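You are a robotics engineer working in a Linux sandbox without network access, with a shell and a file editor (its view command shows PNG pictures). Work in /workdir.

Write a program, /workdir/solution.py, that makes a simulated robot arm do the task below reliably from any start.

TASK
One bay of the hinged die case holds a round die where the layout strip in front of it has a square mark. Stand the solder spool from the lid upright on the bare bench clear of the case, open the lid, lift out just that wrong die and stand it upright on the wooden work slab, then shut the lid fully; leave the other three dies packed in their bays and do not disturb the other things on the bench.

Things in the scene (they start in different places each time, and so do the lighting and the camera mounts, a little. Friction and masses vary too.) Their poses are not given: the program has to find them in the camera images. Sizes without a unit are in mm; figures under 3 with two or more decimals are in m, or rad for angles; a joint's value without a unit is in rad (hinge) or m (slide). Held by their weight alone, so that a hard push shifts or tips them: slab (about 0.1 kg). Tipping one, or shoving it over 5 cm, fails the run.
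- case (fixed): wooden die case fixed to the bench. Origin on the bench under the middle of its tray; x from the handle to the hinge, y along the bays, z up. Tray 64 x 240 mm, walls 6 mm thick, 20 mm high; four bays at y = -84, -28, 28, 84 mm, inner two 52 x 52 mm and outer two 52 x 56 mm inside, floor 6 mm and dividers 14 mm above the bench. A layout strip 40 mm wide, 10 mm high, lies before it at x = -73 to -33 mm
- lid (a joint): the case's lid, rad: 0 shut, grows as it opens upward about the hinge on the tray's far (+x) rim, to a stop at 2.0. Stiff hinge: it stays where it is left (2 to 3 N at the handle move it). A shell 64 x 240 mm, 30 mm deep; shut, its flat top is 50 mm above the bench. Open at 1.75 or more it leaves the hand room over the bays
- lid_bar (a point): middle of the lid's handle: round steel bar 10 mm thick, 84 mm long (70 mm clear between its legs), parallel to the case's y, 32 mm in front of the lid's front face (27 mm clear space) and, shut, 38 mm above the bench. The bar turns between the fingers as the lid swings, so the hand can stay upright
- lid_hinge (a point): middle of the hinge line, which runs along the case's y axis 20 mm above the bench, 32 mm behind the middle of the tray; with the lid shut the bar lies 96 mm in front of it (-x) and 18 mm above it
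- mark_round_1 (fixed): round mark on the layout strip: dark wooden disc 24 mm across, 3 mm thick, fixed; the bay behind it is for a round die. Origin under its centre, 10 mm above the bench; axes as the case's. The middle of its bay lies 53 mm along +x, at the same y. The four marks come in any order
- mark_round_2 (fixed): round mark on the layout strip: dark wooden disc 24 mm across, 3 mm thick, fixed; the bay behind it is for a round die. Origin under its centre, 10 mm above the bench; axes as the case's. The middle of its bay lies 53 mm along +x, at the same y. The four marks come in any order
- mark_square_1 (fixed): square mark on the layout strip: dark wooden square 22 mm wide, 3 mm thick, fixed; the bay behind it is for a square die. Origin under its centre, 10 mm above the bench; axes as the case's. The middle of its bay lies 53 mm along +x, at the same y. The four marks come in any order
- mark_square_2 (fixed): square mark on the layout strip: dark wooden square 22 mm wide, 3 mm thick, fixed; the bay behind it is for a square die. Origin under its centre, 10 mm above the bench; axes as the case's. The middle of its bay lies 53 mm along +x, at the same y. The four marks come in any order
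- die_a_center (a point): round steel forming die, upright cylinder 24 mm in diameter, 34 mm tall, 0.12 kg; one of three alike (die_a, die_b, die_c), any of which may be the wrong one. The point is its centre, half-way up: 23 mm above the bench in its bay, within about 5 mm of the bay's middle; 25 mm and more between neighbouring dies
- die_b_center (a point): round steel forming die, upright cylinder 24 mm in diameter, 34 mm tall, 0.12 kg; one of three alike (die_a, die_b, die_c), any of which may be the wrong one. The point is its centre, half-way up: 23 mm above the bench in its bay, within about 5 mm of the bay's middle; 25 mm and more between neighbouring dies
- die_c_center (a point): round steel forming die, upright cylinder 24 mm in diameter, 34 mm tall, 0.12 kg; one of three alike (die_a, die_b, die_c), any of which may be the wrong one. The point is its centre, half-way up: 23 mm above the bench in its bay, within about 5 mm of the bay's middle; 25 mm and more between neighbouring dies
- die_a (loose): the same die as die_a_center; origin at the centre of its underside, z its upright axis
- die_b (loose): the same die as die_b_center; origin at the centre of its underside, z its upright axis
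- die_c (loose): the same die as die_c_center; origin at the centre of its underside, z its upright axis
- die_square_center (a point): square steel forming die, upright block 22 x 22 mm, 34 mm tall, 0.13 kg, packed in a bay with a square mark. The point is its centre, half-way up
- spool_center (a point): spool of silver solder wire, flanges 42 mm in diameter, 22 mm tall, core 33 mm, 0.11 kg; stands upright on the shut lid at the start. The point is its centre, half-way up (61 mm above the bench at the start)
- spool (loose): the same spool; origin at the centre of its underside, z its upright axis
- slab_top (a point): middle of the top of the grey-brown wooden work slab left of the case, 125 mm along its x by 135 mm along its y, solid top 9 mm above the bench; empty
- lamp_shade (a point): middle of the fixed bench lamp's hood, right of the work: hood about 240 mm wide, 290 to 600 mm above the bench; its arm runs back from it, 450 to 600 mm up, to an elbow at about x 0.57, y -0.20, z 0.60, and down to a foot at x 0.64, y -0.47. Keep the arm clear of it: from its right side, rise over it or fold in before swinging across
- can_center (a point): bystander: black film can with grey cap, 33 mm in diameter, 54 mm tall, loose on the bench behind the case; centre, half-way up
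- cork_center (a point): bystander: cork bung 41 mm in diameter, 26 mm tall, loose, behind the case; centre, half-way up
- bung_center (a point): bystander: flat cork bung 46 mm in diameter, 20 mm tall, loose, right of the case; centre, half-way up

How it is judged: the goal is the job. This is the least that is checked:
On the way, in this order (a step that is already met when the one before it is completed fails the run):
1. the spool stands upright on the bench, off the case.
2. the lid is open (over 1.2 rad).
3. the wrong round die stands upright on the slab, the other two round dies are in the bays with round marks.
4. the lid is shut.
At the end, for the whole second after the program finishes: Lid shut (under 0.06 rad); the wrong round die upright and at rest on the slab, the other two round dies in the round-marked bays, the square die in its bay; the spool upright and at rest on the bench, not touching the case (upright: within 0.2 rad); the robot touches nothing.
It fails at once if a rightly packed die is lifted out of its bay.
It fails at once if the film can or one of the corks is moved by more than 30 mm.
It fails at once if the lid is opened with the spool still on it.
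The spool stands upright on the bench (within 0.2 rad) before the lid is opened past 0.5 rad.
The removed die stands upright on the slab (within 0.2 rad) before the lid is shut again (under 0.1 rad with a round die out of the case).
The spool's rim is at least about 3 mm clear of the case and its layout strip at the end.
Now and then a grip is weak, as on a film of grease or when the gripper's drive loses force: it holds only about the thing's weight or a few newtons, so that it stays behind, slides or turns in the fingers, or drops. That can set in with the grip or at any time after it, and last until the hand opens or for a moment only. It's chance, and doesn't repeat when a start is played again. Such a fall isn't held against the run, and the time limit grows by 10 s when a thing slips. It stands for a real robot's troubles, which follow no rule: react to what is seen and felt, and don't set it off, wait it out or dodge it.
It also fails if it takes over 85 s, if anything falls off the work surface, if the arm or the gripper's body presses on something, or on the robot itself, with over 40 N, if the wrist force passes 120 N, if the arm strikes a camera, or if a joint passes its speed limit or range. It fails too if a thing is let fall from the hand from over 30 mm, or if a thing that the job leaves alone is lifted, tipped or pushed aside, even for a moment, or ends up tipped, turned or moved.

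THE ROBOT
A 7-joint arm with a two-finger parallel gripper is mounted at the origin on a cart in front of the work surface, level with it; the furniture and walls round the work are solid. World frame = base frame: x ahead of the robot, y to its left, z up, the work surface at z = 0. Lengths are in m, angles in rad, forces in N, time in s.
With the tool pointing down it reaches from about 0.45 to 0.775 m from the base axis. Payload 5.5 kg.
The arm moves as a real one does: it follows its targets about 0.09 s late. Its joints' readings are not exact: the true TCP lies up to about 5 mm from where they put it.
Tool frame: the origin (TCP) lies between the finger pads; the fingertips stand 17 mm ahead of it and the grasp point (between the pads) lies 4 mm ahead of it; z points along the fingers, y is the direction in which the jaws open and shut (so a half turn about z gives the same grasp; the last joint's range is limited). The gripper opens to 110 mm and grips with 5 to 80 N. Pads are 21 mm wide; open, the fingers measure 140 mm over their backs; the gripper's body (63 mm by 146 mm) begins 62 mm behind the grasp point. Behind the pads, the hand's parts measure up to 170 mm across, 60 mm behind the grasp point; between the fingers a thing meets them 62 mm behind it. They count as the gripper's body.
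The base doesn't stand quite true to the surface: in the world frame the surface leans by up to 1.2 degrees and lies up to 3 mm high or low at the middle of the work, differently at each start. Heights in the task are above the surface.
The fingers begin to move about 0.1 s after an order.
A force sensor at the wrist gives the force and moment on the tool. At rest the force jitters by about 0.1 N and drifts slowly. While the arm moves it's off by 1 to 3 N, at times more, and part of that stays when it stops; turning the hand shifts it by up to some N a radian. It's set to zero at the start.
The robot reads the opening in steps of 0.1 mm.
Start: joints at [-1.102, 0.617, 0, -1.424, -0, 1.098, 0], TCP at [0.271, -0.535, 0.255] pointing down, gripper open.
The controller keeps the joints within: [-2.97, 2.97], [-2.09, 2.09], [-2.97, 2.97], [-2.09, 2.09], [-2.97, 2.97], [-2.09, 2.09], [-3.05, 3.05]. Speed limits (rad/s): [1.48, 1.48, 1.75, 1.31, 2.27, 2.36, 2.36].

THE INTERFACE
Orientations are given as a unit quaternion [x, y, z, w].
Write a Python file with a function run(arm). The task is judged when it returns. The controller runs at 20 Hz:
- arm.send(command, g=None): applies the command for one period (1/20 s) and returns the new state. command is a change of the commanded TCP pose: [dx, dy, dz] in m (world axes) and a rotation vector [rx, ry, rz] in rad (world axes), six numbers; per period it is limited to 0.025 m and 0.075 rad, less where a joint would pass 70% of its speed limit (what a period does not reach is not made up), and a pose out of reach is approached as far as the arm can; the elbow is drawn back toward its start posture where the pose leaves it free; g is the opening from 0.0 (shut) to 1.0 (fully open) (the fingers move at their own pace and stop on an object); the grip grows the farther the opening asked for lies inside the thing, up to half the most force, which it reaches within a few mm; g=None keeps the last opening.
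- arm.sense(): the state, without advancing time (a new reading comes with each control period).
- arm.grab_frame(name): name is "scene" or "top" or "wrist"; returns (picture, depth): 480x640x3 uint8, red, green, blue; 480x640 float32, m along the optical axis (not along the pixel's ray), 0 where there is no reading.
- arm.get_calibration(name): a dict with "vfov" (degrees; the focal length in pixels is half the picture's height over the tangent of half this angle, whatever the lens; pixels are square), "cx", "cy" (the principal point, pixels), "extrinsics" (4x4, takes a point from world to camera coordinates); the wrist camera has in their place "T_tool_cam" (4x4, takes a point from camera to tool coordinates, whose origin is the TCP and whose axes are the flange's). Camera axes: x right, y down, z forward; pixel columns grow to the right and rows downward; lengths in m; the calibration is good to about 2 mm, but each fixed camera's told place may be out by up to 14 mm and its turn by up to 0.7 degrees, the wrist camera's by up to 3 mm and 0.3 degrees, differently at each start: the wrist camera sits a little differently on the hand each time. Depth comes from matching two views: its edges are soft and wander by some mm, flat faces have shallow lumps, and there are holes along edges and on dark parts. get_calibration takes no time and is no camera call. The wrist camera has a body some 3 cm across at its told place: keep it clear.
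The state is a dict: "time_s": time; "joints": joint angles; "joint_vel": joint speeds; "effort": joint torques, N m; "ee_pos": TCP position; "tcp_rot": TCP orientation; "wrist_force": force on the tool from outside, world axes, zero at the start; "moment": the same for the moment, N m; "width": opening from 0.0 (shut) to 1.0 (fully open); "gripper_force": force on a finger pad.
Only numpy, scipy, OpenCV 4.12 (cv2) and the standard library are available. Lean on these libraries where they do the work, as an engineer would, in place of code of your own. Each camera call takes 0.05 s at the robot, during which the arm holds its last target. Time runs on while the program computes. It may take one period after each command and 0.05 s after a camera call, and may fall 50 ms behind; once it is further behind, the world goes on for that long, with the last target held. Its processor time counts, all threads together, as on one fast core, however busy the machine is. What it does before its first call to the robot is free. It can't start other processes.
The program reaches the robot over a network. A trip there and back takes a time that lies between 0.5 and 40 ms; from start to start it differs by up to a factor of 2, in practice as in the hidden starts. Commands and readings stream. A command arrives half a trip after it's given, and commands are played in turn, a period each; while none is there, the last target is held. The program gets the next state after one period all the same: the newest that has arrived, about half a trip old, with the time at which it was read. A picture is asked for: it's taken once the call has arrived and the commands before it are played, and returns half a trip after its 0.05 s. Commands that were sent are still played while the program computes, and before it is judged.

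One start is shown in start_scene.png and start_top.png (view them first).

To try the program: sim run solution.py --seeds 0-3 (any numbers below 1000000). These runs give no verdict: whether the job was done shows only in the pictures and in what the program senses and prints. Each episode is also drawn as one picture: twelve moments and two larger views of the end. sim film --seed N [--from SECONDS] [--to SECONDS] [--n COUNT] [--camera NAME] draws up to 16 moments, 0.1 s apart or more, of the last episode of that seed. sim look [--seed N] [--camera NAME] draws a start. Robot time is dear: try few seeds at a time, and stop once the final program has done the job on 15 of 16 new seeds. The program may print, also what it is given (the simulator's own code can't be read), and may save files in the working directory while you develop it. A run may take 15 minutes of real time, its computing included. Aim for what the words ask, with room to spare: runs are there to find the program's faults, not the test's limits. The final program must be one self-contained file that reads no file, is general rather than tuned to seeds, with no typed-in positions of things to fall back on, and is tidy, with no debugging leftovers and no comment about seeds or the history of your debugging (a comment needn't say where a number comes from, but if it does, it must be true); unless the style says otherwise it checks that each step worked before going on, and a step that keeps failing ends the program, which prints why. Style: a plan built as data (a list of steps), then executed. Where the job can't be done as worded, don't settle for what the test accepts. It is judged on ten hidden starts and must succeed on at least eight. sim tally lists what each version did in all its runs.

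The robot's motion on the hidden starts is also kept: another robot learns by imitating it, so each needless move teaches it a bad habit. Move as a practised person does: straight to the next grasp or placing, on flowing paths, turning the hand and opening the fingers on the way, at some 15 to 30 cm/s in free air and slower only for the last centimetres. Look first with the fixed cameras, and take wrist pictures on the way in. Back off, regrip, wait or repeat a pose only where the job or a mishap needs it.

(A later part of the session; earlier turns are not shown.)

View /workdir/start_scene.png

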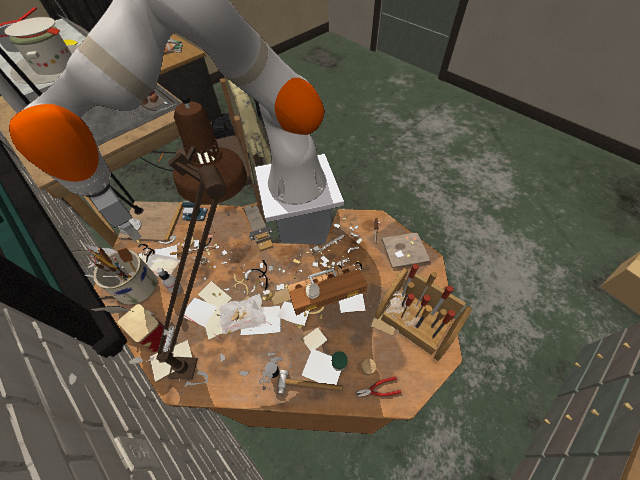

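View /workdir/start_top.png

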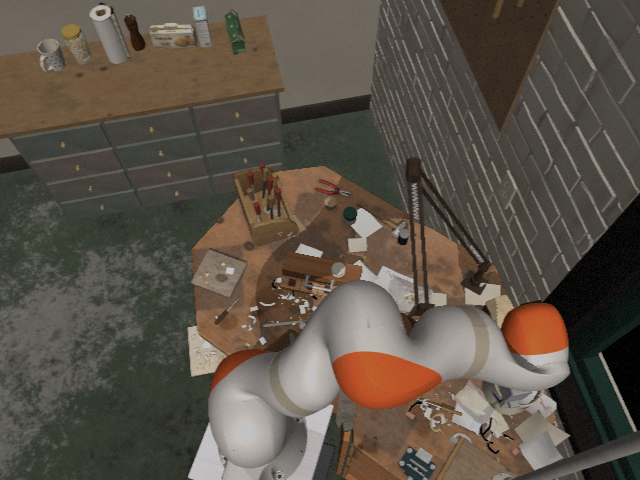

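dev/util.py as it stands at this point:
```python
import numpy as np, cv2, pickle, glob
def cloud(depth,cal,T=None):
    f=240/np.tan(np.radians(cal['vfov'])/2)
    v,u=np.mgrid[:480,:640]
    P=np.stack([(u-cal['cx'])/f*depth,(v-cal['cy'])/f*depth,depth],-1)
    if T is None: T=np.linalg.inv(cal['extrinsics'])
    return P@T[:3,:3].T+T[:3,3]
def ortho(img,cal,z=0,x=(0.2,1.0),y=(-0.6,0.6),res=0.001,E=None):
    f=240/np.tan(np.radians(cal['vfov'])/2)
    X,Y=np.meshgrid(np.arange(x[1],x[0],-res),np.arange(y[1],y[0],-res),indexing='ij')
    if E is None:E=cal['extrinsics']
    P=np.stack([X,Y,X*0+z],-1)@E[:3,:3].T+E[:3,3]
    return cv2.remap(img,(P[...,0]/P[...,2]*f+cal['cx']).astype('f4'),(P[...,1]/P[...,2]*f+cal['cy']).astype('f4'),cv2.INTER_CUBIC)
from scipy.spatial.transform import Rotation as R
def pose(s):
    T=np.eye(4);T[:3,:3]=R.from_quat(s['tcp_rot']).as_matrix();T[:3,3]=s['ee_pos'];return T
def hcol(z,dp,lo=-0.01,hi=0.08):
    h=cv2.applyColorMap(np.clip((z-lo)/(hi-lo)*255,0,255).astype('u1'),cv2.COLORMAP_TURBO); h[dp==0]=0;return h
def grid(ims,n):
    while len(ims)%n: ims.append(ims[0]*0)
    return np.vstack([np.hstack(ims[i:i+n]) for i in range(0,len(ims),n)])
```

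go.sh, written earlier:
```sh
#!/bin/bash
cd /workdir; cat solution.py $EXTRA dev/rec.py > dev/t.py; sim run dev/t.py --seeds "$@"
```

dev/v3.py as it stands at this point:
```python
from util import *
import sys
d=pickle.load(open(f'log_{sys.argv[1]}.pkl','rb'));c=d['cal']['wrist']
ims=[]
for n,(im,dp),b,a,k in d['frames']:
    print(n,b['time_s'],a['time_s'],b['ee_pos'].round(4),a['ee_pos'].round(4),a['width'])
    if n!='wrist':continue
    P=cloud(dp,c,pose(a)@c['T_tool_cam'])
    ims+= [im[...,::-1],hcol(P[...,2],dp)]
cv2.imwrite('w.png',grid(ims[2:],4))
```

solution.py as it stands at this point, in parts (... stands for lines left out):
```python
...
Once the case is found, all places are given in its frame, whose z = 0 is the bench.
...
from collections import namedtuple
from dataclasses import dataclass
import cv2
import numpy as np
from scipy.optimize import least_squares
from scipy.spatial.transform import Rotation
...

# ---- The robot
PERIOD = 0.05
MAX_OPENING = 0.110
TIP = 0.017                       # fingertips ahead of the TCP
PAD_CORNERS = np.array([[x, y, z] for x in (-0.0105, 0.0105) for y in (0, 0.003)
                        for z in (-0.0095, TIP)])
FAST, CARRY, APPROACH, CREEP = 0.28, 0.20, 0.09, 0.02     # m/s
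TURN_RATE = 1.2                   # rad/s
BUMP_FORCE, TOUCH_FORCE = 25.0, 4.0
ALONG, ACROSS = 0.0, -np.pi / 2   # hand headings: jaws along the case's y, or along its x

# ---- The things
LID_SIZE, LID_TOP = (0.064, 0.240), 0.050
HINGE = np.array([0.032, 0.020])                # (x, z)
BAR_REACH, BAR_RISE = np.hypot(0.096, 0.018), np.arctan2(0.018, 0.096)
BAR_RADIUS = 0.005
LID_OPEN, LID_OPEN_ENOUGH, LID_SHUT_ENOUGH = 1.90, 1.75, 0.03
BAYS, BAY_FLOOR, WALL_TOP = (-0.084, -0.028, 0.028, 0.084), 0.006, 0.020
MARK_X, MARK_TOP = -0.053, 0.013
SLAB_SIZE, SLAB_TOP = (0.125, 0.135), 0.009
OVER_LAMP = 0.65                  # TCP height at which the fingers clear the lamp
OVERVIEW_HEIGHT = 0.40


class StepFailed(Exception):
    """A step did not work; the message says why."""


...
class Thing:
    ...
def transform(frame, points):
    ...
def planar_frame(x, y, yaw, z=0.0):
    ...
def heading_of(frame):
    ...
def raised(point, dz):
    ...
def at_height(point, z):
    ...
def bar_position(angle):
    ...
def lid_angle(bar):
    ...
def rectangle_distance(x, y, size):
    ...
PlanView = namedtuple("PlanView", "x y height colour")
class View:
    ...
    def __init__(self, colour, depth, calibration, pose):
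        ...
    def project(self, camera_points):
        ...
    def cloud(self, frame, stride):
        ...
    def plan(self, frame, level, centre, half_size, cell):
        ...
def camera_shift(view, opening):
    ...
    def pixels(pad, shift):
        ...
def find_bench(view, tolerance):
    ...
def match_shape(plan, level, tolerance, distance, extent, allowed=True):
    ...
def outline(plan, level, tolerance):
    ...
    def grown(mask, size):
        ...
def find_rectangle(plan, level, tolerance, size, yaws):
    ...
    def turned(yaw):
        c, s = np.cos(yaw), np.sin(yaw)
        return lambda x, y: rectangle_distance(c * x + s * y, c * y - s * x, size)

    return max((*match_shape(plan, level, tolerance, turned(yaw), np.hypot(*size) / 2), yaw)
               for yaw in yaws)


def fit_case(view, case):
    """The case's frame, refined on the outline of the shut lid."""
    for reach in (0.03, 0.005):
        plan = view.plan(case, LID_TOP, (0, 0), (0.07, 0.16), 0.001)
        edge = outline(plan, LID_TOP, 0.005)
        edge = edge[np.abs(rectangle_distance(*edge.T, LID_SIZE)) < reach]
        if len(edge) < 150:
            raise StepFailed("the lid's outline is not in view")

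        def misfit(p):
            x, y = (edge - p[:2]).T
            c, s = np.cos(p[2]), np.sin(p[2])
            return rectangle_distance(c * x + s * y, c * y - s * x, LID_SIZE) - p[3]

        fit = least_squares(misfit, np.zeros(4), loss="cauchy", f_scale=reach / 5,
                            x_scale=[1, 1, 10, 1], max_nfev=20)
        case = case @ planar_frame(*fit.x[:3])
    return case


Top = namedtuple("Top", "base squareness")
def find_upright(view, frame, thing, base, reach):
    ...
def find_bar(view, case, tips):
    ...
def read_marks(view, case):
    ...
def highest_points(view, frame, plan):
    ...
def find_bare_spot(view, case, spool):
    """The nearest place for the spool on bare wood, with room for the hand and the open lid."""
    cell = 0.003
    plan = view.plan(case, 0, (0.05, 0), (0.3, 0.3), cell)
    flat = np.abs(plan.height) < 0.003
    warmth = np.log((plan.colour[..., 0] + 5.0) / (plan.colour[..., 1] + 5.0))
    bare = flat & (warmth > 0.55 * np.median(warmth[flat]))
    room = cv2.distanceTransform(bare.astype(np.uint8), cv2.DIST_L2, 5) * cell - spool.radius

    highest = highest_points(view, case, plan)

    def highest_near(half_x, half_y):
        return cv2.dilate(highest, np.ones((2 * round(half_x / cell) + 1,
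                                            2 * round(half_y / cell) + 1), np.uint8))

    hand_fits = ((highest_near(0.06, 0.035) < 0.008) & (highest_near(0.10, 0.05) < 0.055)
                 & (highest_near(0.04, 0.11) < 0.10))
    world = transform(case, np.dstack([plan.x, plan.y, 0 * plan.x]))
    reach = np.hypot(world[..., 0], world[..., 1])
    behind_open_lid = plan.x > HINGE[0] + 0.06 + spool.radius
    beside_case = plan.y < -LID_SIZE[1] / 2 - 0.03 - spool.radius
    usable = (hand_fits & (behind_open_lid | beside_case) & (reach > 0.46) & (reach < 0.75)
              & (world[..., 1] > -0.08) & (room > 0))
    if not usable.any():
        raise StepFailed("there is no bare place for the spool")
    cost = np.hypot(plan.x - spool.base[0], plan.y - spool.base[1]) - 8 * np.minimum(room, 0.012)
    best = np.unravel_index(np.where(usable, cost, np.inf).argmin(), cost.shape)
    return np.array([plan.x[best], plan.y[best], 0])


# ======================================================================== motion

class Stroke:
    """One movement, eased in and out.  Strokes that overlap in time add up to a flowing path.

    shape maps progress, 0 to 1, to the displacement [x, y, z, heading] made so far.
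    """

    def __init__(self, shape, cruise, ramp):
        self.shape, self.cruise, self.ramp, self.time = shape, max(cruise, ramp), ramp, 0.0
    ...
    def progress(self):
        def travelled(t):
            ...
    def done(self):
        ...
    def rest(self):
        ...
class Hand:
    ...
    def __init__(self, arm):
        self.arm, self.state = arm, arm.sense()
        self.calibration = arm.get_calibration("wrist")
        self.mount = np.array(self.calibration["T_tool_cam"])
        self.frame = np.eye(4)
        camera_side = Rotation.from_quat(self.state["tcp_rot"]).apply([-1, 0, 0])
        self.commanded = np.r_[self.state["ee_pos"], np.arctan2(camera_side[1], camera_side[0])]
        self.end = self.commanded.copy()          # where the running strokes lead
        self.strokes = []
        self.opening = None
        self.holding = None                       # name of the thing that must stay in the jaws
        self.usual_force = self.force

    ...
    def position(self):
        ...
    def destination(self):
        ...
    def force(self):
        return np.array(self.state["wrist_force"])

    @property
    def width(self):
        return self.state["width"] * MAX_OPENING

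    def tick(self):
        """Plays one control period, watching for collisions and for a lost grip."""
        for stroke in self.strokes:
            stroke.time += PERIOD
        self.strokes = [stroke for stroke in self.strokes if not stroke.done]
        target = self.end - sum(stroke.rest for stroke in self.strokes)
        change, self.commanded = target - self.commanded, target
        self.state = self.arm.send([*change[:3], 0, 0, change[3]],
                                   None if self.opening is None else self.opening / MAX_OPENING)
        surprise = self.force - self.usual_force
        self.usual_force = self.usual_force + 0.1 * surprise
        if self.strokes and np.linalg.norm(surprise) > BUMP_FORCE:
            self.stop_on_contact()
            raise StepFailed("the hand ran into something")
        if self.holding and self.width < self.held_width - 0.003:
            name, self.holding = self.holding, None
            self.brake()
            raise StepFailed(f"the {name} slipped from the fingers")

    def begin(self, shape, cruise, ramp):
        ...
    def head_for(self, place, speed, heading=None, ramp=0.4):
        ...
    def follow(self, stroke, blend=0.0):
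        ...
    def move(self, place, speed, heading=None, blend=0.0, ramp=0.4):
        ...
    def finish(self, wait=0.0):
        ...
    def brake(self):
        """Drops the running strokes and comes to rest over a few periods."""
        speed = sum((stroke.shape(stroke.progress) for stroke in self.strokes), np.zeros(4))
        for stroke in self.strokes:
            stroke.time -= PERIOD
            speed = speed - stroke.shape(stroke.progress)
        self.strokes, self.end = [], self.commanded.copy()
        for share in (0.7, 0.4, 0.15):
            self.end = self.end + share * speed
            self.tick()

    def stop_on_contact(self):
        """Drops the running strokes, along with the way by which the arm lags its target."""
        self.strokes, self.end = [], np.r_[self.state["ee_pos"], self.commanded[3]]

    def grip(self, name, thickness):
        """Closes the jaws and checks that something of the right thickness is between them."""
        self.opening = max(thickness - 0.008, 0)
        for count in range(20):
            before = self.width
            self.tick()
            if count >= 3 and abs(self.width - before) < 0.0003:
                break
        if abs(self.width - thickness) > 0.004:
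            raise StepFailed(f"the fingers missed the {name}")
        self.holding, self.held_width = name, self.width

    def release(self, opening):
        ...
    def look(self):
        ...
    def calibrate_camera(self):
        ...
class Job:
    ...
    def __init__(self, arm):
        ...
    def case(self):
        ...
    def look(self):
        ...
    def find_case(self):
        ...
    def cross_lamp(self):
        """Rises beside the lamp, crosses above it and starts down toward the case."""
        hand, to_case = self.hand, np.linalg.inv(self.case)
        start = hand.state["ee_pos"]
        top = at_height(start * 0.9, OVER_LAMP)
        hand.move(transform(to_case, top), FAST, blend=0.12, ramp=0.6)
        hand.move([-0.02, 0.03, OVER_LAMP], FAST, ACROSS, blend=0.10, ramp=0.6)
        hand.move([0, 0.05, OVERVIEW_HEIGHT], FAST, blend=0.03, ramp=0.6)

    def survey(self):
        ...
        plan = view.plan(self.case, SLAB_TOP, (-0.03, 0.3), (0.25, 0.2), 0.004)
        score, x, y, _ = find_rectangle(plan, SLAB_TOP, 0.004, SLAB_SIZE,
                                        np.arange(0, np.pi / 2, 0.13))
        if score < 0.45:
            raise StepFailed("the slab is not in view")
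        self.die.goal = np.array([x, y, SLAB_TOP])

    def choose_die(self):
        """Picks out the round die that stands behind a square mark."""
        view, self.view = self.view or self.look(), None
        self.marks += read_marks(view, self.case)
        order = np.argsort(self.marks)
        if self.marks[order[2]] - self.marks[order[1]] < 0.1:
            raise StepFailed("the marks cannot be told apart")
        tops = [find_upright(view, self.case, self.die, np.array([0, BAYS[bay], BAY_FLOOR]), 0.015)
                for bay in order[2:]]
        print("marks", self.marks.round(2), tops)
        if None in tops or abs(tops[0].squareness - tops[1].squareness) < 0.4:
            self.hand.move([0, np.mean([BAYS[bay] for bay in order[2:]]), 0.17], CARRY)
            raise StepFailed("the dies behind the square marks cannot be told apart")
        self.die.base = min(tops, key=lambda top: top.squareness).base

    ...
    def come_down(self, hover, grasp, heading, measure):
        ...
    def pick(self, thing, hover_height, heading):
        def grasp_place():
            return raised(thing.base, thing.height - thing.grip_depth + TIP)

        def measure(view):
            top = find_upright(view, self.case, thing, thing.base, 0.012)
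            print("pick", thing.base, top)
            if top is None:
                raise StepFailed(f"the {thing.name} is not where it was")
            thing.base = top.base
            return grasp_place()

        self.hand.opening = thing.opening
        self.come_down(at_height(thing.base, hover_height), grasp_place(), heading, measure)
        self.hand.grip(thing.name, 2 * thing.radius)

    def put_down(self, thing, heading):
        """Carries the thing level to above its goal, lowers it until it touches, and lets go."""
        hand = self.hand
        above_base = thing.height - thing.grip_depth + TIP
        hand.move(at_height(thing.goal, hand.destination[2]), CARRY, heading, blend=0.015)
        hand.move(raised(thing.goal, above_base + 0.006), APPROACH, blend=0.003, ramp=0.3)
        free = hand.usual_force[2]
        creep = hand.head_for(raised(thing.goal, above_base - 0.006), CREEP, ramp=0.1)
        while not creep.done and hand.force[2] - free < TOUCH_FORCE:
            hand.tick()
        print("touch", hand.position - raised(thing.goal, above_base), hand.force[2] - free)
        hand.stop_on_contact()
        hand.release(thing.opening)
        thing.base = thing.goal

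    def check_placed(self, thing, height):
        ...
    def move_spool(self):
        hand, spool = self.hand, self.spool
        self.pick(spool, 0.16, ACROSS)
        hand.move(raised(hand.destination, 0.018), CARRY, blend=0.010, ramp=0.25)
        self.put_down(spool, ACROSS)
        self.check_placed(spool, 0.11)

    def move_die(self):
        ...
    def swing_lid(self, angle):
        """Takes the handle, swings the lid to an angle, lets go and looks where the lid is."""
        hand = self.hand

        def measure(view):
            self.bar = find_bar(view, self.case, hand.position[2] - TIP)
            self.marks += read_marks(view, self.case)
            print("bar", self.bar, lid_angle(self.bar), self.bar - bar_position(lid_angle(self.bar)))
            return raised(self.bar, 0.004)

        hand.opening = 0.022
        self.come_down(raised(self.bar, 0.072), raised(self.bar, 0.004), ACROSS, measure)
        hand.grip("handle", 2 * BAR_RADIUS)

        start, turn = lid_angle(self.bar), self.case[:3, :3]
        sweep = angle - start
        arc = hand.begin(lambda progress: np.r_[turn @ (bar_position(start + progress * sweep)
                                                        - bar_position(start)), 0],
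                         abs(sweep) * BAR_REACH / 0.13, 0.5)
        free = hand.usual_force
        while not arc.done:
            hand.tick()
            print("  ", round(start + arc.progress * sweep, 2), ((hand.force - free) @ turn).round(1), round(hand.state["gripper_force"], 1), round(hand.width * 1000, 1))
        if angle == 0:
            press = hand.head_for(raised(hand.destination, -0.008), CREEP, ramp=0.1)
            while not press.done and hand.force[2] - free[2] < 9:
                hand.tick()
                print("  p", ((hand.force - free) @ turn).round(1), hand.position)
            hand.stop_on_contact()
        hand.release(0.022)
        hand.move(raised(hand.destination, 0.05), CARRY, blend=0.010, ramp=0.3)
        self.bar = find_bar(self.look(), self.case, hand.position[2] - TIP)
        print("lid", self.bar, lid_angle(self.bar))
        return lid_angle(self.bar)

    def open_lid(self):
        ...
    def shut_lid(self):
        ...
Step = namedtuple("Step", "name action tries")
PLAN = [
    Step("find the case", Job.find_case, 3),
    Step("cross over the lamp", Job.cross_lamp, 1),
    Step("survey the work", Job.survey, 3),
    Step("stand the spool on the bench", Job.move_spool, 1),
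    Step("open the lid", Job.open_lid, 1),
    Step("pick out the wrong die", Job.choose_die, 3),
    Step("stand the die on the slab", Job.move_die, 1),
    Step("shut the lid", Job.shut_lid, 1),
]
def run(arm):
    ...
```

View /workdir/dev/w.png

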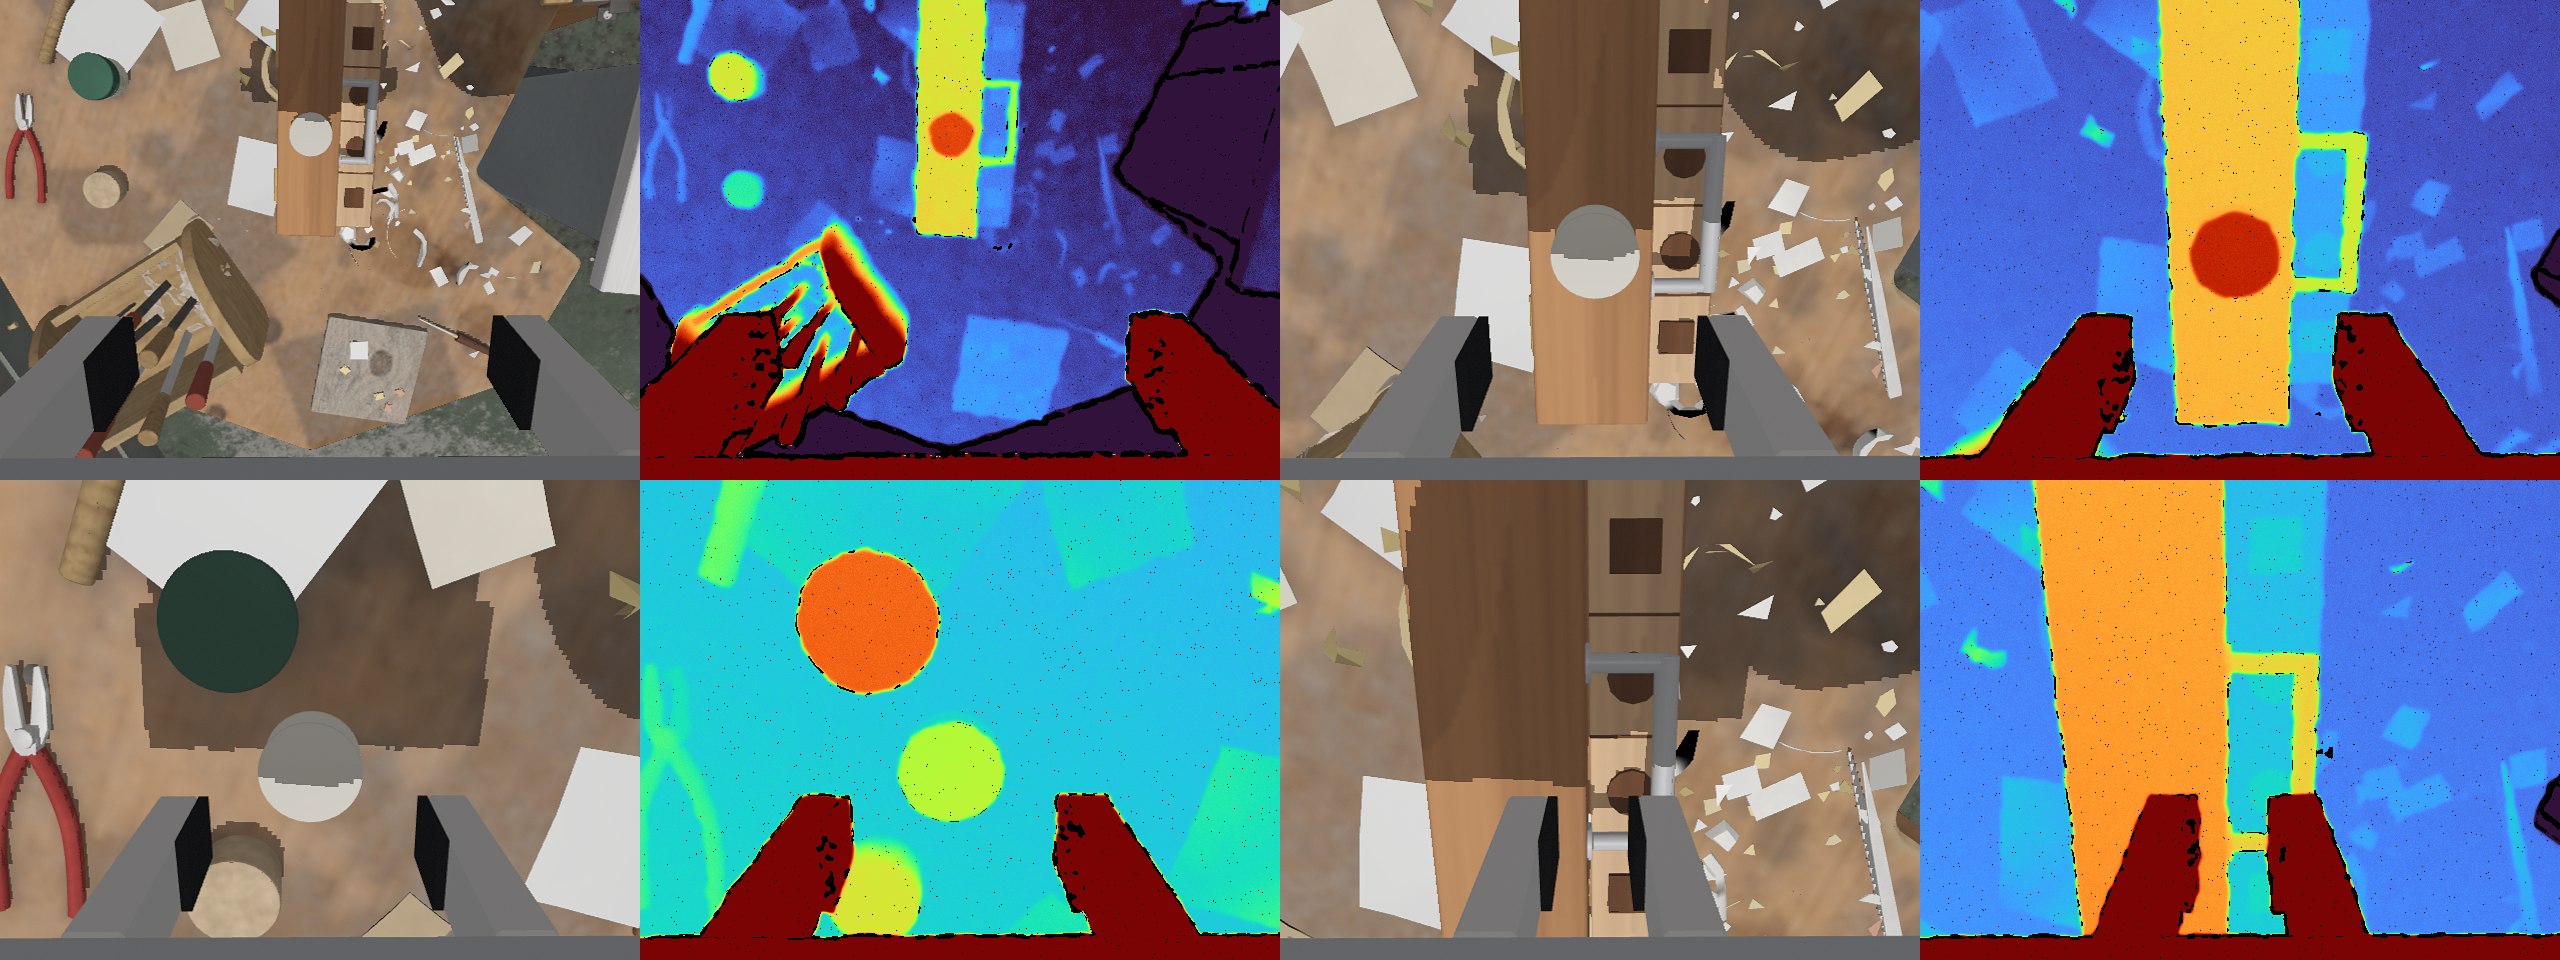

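```bash
cd /workdir; cat > dev/ed.py <<'E'
def edit(*pairs):
    s=open('/workdir/solution.py').read()
    for a,b in pairs:
        assert s.count(a)==1,(s.count(a),a)
        s=s.replace(a,b)
    open('/workdir/solution.py','w').write(s)
E
cd dev; python3 - <<'E'
from ed import edit
edit(
("FAST, CARRY, APPROACH, CREEP = 0.28, 0.20, 0.09, 0.02     # m/s",
"""UPPER_ARM, FOREARM, WRIST_DROP = 0.42, 0.40, 0.093        # last: shoulder height less hand length
JOINT_RATES = 0.58 * np.array([1.48, 1.48, 1.31, 2.36, 2.36])     # joints 1, 2, 4, 6, 7
FAST, CARRY, APPROACH, CREEP = 0.28, 0.20, 0.11, 0.012    # m/s"""),
('''class Stroke:
''','''def arm_angles(pose):
    """Joints 1, 2, 4, 6 and 7, up to sign and offset, for [x, y, z, heading], elbow up."""
    x, y, z, heading = pose
    out, up = np.hypot(x, y), z - WRIST_DROP
    elbow = np.arccos(np.clip((out ** 2 + up ** 2 - UPPER_ARM ** 2 - FOREARM ** 2)
                              / (2 * UPPER_ARM * FOREARM), -1, 1))
    shoulder = np.arctan2(out, up) - np.arctan2(FOREARM * np.sin(elbow),
                                                UPPER_ARM + FOREARM * np.cos(elbow))
    return np.array([np.arctan2(y, x), shoulder, elbow, shoulder + elbow,
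                     np.arctan2(y, x) - heading])


class Stroke:
'''),
('''        for stroke in self.strokes:
            stroke.time += PERIOD
        self.strokes = [stroke for stroke in self.strokes if not stroke.done]
        target = self.end - sum(stroke.rest for stroke in self.strokes)
        change, self.commanded = target - self.commanded, target
''','''        def target_after(time):
            for stroke in self.strokes:
                stroke.time += time
            return self.end - sum(stroke.rest for stroke in self.strokes)

        target = target_after(PERIOD)
        haste = np.max(np.abs(arm_angles(target) - arm_angles(self.commanded))
                       / (JOINT_RATES * PERIOD))
        if haste > 1:                             # slow down: the controller would cut it short
            target = target_after(PERIOD / haste - PERIOD)
        self.strokes = [stroke for stroke in self.strokes if not stroke.done]
        change, self.commanded = target - self.commanded, target
        self.step = change
'''),
('''        speed = sum((stroke.shape(stroke.progress) for stroke in self.strokes), np.zeros(4))
        for stroke in self.strokes:
            stroke.time -= PERIOD
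            speed = speed - stroke.shape(stroke.progress)
        self.strokes, self.end = [], self.commanded.copy()
        for share in (0.7, 0.4, 0.15):
            self.end = self.end + share * speed
''','''        step, self.strokes, self.end = self.step, [], self.commanded
        for share in (0.7, 0.4, 0.15):
            self.end = self.end + share * step
'''),
('''        self.strokes = []
        self.opening = None
''','''        self.strokes, self.step = [], np.zeros(4)
        self.opening = None
'''),
('''    highest = highest_points(view, case, plan)
''','''    highest = highest_points(view, case, plan)
    highest[rectangle_distance(plan.x, plan.y, LID_SIZE) < 0.01] = LID_TOP    # the spool will be gone
'''),
("highest_near(0.06, 0.035) < 0.008) & (highest_near(0.10, 0.05) < 0.055","highest_near(0.06, 0.025) < 0.010) & (highest_near(0.10, 0.05) < 0.060"),
('''        hand.move([0, 0.05, OVERVIEW_HEIGHT], FAST, blend=0.03, ramp=0.6)
''','''        hand.move([0, 0.05, OVERVIEW_HEIGHT - 0.09], FAST, blend=0.09, ramp=0.6)
'''),
("OVERVIEW_HEIGHT = 0.40","OVERVIEW_HEIGHT = 0.41"),
('''            thing.base = top.base
            return grasp_place()
''','''            thing.base = top.base
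            if thing is self.spool and top.base[2] > LID_TOP - 0.005:
                self.refine_case(view)
            return grasp_place()
'''),
('''    def choose_die(self):
''','''    def refine_case(self, view):
        """Corrects the case's frame from a close picture of the spool on the lid."""
        spool = transform(self.case, self.spool.base)
        level = self.case @ planar_frame(0, 0, 0, self.spool.base[2] - LID_TOP)
        self.hand.frame = fit_case(view, level, reaches=(0.006,))
        self.spool.base = transform(np.linalg.inv(self.case), spool)
        self.marks += read_marks(view, self.case)

    def choose_die(self):
'''),
("def fit_case(view, case):","def fit_case(view, case, reaches=(0.03, 0.005)):"),
("for reach in (0.03, 0.005):","for reach in reaches:"),
("self.pick(spool, 0.16, ACROSS)","self.pick(spool, 0.15, ACROSS)"),
("above_base + 0.006), APPROACH, blend=0.003","above_base + 0.004), APPROACH, blend=0.002"),
)
E
cat > v3.py <<'E'
from util import *
import sys
d=pickle.load(open(f'log_{sys.argv[1]}.pkl','rb'));c=d['cal']['wrist']
ims=[]
F=[f for f in d['frames'] if f[0]=='wrist']
for i in (map(int,sys.argv[2:]) if sys.argv[2:] else range(1,len(F))):
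    n,(im,dp),b,a,k=F[i]
    P=cloud(dp,c,pose(b)@c['T_tool_cam'])
    im=im[...,::-1].copy();cv2.putText(im,'%d t=%.1f'%(i,b['time_s']),(5,25),0,.8,(0,255,255),2)
    ims+= [im,hcol(P[...,2],dp,hi=.11)]
cv2.imwrite('w.png',cv2.resize(grid(ims,4),None,fx=.7,fy=.7,interpolation=cv2.INTER_AREA))
E
./go.sh 0 --film; python3 v3.py 1455
```

View /workdir/dev/w.png

```text
seed 0: ran (14.58 s, 0.07 s of it while the program computed)
  peaks (forces smoothed over 0.04 s; joint_speed as a share of its limit): {'wrist_N': 44.06, 'joint_speed': 0.58}
  printed:
    find the case 0.0
    cross over the lamp 4.675
    survey the work 4.8917
    pick [-0.00202415  0.01313012  0.04950818] Top(base=array([-0.00347253,  0.01046416,  0.05163176]), squareness=np.float64(0.016666120204242005))
    touch [-4.68318889e-05 -1.18762218e-05  2.87213999e-04] 12.00876627945379
    placed [0.119 0.006 0.   ] Top(base=array([0.11916835, 0.00577671, 0.0013619 ]), squareness=np.float64(0.06894494086898754))
    stand the spool on the bench 10.2667
    bar [-0.06390984  0.          0.03829335] 0.0031231136002869697 [ 3.34786392e-05  0.00000000e+00 -6.38554207e-06]
       0.0 [-2.3  0.1  2. ] 40.0 9.1
       0.01 [-2.2  0.1 -0. ] 40.0 9.1
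       0.02 [-1.6 -0.  -3.6] 40.0 9.1
       0.04 [-1.2  0.1 -4. ] 40.0 9.1
       0.06 [-0.6  0.4 -5.5] 40.0 9.1
       0.1 [-0.   0.2 -6.8] 40.0 9.1
       0.15 [-0.8  0.3 -7.2] 40.0 9.1
       0.21 [-1.5  0.1 -7.6] 40.0 9.1
       0.27 [-3.   0.7 -6.1] 40.0 9.1
       0.34 [-5.4  0.9 -5.6] 40.0 9.1
       0.4 [-8.2  2.5 -2.7] 40.0 9.1
       0.47 [-12.8   2.9   0.5] 40.0 9.1
       0.54 [-16.1   3.8   3.2] 40.0 9.1
       0.6 [-21.9   3.7   9.1] 40.0 9.1
    open the lid: the hand ran into something
    Stopped: could not open the lid.
    log 1455
seed 0 drawn, picture: /workdir/pics/film_7_0.png
1 run
```

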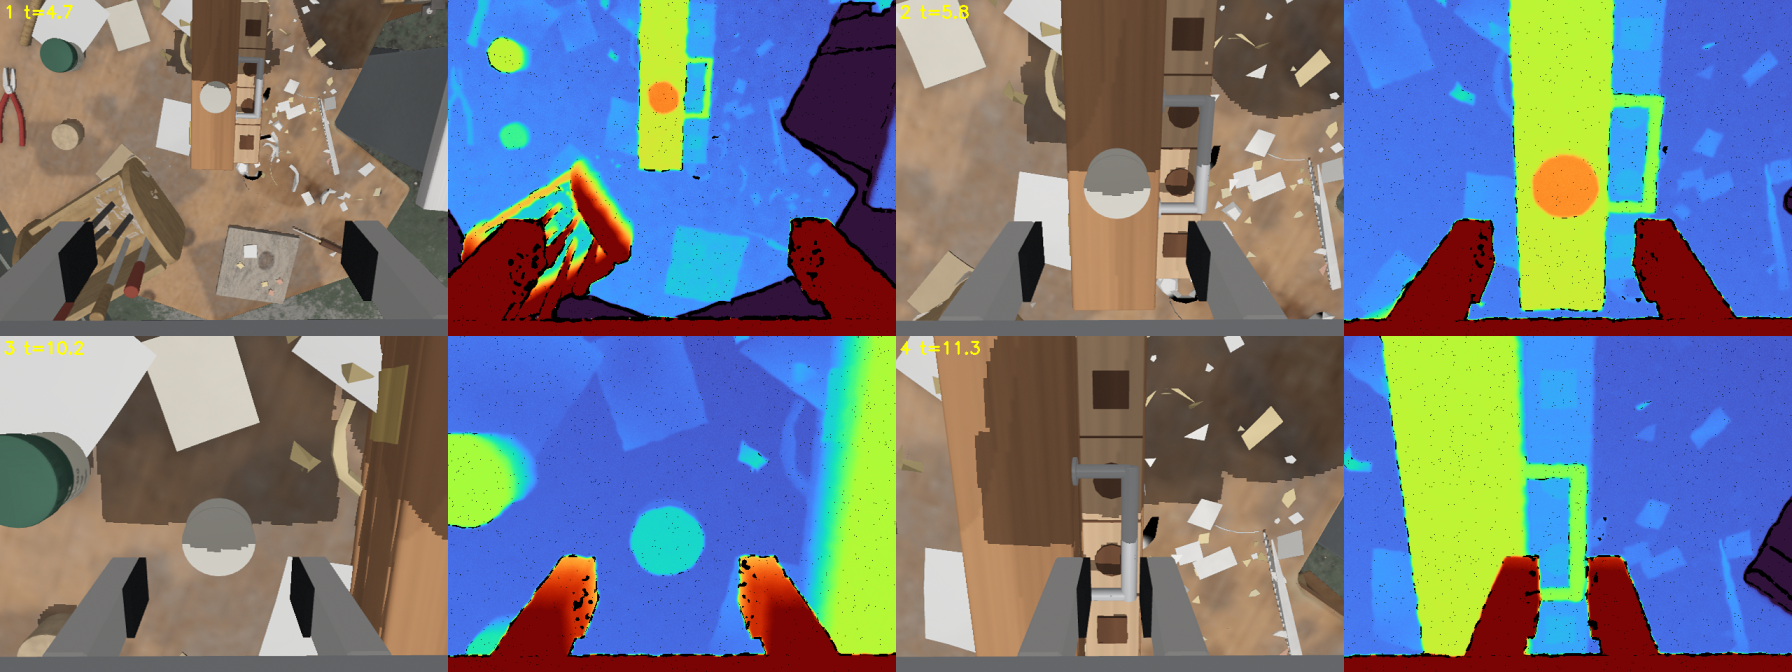

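```bash
cd /workdir/dev; python3 - <<'E'
from ed import edit
s=open('../solution.py').read()
a=s.index('            return raised(self.bar, 0.004)\n');b=s.index('        hand.release(0.022)')
edit((s[a:b],'''            return raised(self.bar, 0.002)

        hand.opening = 0.022
        self.come_down(raised(self.bar, 0.072), raised(self.bar, 0.002), ACROSS, measure)
        free = hand.force
        hand.grip("handle", 2 * BAR_RADIUS, squeeze=0.002)

        start, turn = lid_angle(self.bar), self.case[:3, :3]
        sweep = angle - start

        def path(progress):
            # Until the lid is well up, the turning bar rolls down the pad that pushes it.
            roll = BAR_RADIUS * np.clip(progress * sweep, 0, max(BAR_ROLLS_UNTIL - start, 0))
            return np.r_[turn @ raised(bar_position(start + progress * sweep)
                                       - bar_position(start), roll), 0]

        arc = hand.begin(path, abs(sweep) * BAR_REACH / 0.13, 0.5)
        while not arc.done:
            hand.tick()
            slope = lid_angle(hand.position)
            outward = turn @ [-np.cos(slope + BAR_RISE), 0, np.sin(slope + BAR_RISE)]
            strain = (hand.force - free) @ outward
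            hand.end[:3] += outward * (strain - np.clip(strain, -3, 3)) * GIVE * PERIOD
            print("  ", round(start + arc.progress * sweep, 2), ((hand.force - free) @ turn).round(1), round(strain,1), round(hand.state["gripper_force"], 1), round(hand.width * 1000, 1))
        if angle == 0:
            press = hand.head_for(raised(hand.destination, -0.007), CREEP, ramp=0.1)
            while not press.done and hand.force[2] - free[2] < 9:
                hand.tick()
                print("  p", ((hand.force - free) @ turn).round(1), hand.position)
            hand.stop_on_contact()
'''),
("BAR_RADIUS = 0.005\n","BAR_RADIUS, BAR_ROLLS_UNTIL = 0.005, 0.8\n"),
("BUMP_FORCE, TOUCH_FORCE = 25.0, 4.0\n","BUMP_FORCE, TOUCH_FORCE = 25.0, 4.0\nGIVE = 0.0003                     # m/s per N with which the hand yields to the hinge\n"),
("def grip(self, name, thickness):","def grip(self, name, thickness, squeeze):"),
("max(thickness - 0.008, 0)","thickness - squeeze"),
("hand.grip(thing.name, 2 * thing.radius)","hand.grip(thing.name, 2 * thing.radius, squeeze=0.008)"),
("if abs(self.width - thickness) > 0.004:","if self.empty or abs(self.width - thickness) > 0.004:"),
("self.holding and self.width < self.held_width - 0.003:","self.holding and self.empty:"),
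('''    def tick(self):
''','''    @property
    def empty(self):
        """Whether the jaws have closed as far as asked without meeting anything."""
        return self.width < self.opening + 0.0005 and self.state["gripper_force"] < 1

    def tick(self):
'''),
("self.strokes, self.end = self.step, [], self.commanded\n","self.strokes, self.end = self.step, [], self.commanded.copy()\n"),
)
E
./go.sh 0 --film; python3 v3.py 1455
```

View /workdir/dev/w.png

```text
seed 0: ran (30.37 s, 0.06 s of it while the program computed)
  peaks (forces smoothed over 0.04 s; joint_speed as a share of its limit): {'wrist_N': 40.77, 'joint_speed': 0.58}
  printed:
    find the case 0.0
    cross over the lamp 4.6667
    survey the work 4.8833
    pick [-0.0021192   0.01351586  0.0496069 ] Top(base=array([-0.00357045,  0.01135262,  0.05161789]), squareness=np.float64(0.12387414659230711))
    touch [ 1.71776957e-05  6.33558972e-06 -7.91275946e-04] 9.006930807506837
    placed [ 0.116 -0.006  0.   ] Top(base=array([ 0.11595395, -0.00624321,  0.00135428]), squareness=np.float64(0.08816532553101883))
    stand the spool on the bench 10.3583
    bar [-0.06397109  0.          0.0382842 ] 0.00291375720655751 [-2.39403929e-05  0.00000000e+00  4.56107221e-06]
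       0.0 [-2.2 -0.   1.7] 2.5 40.0 9.1
       0.01 [-1.9 -0.3 -0.5] 1.8 40.0 9.1
       0.02 [-1.4 -0.3 -3.3] 0.7 40.0 9.1
       0.04 [-1.  -0.5 -3.7] 0.2 40.0 9.1
       0.06 [-0.4 -0.7 -5.3] -0.8 40.0 9.1
       0.1 [ 0.8 -0.6 -6.2] -2.3 40.0 9.1
       0.15 [ 0.8 -0.7 -7.4] -2.9 40.0 9.1
       0.21 [ 1.4  0.8 -8. ] -3.9 40.0 9.1
       0.27 [-0.2  1.7 -7.5] -2.6 40.0 9.1
       0.34 [-0.3  2.3 -7.4] -2.8 40.0 9.1
       0.4 [-1.1  2.8 -6.5] -2.1 40.0 9.1
       0.47 [-2.3  3.9 -6.2] -1.3 40.0 9.1
       0.54 [-1.9  4.  -5.5] -1.7 40.0 9.1
       0.6 [-1.7  5.2 -5.8] -2.4 40.0 9.1
       0.67 [-1.5  6.3 -5.7] -2.8 40.0 9.1
       0.73 [-0.3  6.5 -7.1] -5.0 40.0 9.1
       0.8 [ 0.5  7.6 -8.8] -7.2 40.0 9.1
       0.87 [-0.5  7.  -7.7] -6.0 40.0 9.1
       0.93 [-4.7  7.2 -2.6] 0.2 40.0 9.1
       1.0 [-10.5   8.    7.1] 11.2 40.0 9.1
       1.07 [-15.3   9.1  15.6] 20.6 40.0 9.1
       1.13 [-10.9   8.4  10.2] 13.4 40.0 9.1
       1.2 [-6.   7.5  2.2] 3.9 40.0 9.1
       1.27 [-10.6   9.   14.9] 17.0 40.0 9.1
       1.33 [-8.   7.7  9.2] 10.4 40.0 9.1
       1.4 [-8.   8.1  7.5] 8.3 40.0 9.1
       1.47 [-4.6  7.9  0.2] 0.4 40.0 9.1
       1.53 [-5.7  8.9  7.1] 7.0 40.0 9.1
       1.6 [-4.8  8.  10.1] 9.7 40.0 9.1
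       1.66 [-4.4  8.2 10.9] 10.2 40.0 9.1
       1.72 [-4.8  6.8 -0.1] -1.0 40.0 9.1
       1.78 [-5.3  6.8  8.7] 7.0 40.0 9.1
       1.82 [-3.3  7.   6.1] 4.8 40.0 9.1
       1.85 [-3.9  6.8  4.9] 3.2 40.0 9.1
       1.88 [-3.3  6.2  2.9] 1.4 40.0 9.1
       1.89 [-2.6  6.3  4. ] 2.6 40.0 9.1
       1.9 [-3.6  6.5  4.1] 2.1 40.0 9.1
       1.9 [-3.1  6.   4.2] 2.3 40.0 9.1
       1.9 [-3.8  6.1  4.3] 2.1 40.0 9.1
    lid [0.07944564 0.         0.10492331] 1.8949373822236
    open the lid 15.275
    marks [ 1.21 -0.48 -0.88  0.78] [Top(base=array([0.00128875, 0.08222801, 0.00552732]), squareness=np.float64(1.3692768054162756)), Top(base=array([ 0.00257266, -0.08302416,  0.00569532]), squareness=np.float64(0.30698129417742026))]
    pick out the wrong die 15.275
    pick [ 0.00257266 -0.08302416  0.00569532] Top(base=array([ 0.00276468, -0.08401725,  0.00634512]), squareness=np.float64(0.23270768801336222))
    touch [-3.19358107e-05  3.68512642e-06  3.02014130e-04] 13.99267321191525
    placed [-0.082  0.304  0.009] Top(base=array([-0.08184137,  0.30385893,  0.00937317]), squareness=np.float64(0.08792278245509147))
    stand the die on the slab 22.9917
    bar [0.07943184 0.         0.10498984] 1.8944802340328248 [-0.00016731  0.         -0.00029979]
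       1.89 [ 1.  -0.2 -0. ] 0.4 40.0 9.1
       1.89 [ 2.  -0.  -1.2] -0.1 40.0 9.1
       1.88 [ 2.7 -0.2 -1.5] -0.1 40.0 9.1
       1.86 [ 3.2 -0.3 -1.7] -0.0 40.0 9.1
       1.83 [ 3.4 -0.5 -3.2] -1.2 40.0 9.1
       1.8 [ 4.7 -0.8 -4. ] -1.5 40.0 9.1
       1.75 [ 6.5 -1.1 -1.8] 1.0 40.0 9.1
       1.69 [ 6.4 -1.2 -2.2] 0.5 40.0 9.1
       1.63 [ 8.8 -1.   2.7] 5.5 40.0 9.1
       1.56 [10.  -0.7  5.5] 8.2 40.0 9.1
       1.5 [10.2 -1.5 13.9] 15.9 40.0 9.1
       1.43 [ 9.4 -2.  13.6] 15.0 40.0 9.1
       1.36 [ 7.9 -2.3  6. ] 6.8 40.0 9.1
       1.3 [ 6.4 -2.2  7.7] 7.9 40.0 9.1
       1.23 [ 6.6 -2.5 10.5] 10.3 40.0 9.1
       1.16 [ 5.4 -3.2  4.7] 4.2 40.0 9.1
       1.1 [ 3.9 -3.1 11. ] 10.3 40.0 9.1
       1.03 [ 5.8 -3.5  4.8] 3.4 40.0 9.1
       0.96 [ 4.3 -5.3  8.9] 7.3 40.0 9.1
       0.9 [ 4.7 -5.2  5.4] 3.5 40.0 9.1
       0.83 [ 5.4 -5.5  1.6] -0.7 40.0 9.1
       0.76 [ 2.2 -5.8  7.3] 5.5 40.0 9.1
       0.7 [ 4.6 -6.3  3.6] 0.7 40.0 9.1
       0.63 [ 4.8 -6.7  3.3] -0.0 40.0 9.1
       0.56 [ 5.2 -7.7  3.3] -0.7 40.0 9.1
       0.5 [ 5.7 -7.7  3.7] -1.1 40.0 9.1
       0.43 [ 3.4 -8.6  5.2] 1.2 40.0 9.1
       0.36 [ 3.1 -9.   5.8] 1.3 40.0 9.1
       0.3 [ 1.2 -9.5  6.5] 2.9 40.0 9.1
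       0.23 [ 3.7 -9.8  3.3] -1.3 40.0 9.1
       0.17 [ 3.4 -9.9  4.3] -0.9 40.0 9.1
       0.12 [  2.7 -10.6   5.5] -0.1 40.0 9.1
       0.08 [  2.3 -11.2   5.5] -0.1 40.0 9.1
       0.04 [  2.6 -11.    4.8] -0.9 40.0 9.1
       0.02 [  3.  -11.6   3. ] -2.0 40.0 9.1
       0.01 [  3.6 -12.    3.3] -2.6 40.0 9.1
       0.0 [  2.3 -12.6   4.7] -1.1 40.0 9.1
       0.0 [  2.8 -12.7   3.7] -1.9 40.0 9.1
       0.0 [  2.3 -12.8   4.7] -1.2 40.0 9.1
      p [  2.  -12.7   5.1] [-0.06365287 -0.00075319  0.04093339]
      p [  1.2 -12.7   5.6] [-0.06364704 -0.00075532  0.04080458]
      p [  0.4 -12.8   6.1] [-0.06369795 -0.00075318  0.04052196]
      p [  0.1 -13.1   5.1] [-0.06377273 -0.00075593  0.04005759]
      p [ -1.2 -13.    5.5] [-0.06386916 -0.0007602   0.03948265]
      p [ -2.3 -13.    6.2] [-0.06398911 -0.00075694  0.03886416]
      p [ -3.2 -13.2   6.8] [-0.06407556 -0.00076742  0.03825413]
      p [ -3.6 -13.2   5.2] [-0.06418271 -0.00078025  0.03762157]
      p [ -7.7 -12.6  28.6] [-0.06419058 -0.00076069  0.0371176 ]
    lid [-0.06436489  0.          0.03815483] 0.0008661023795372702
    shut the lid 28.8583
    Done.
    log 1455
seed 0 drawn, picture: /workdir/pics/film_8_0.png
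1 run
```

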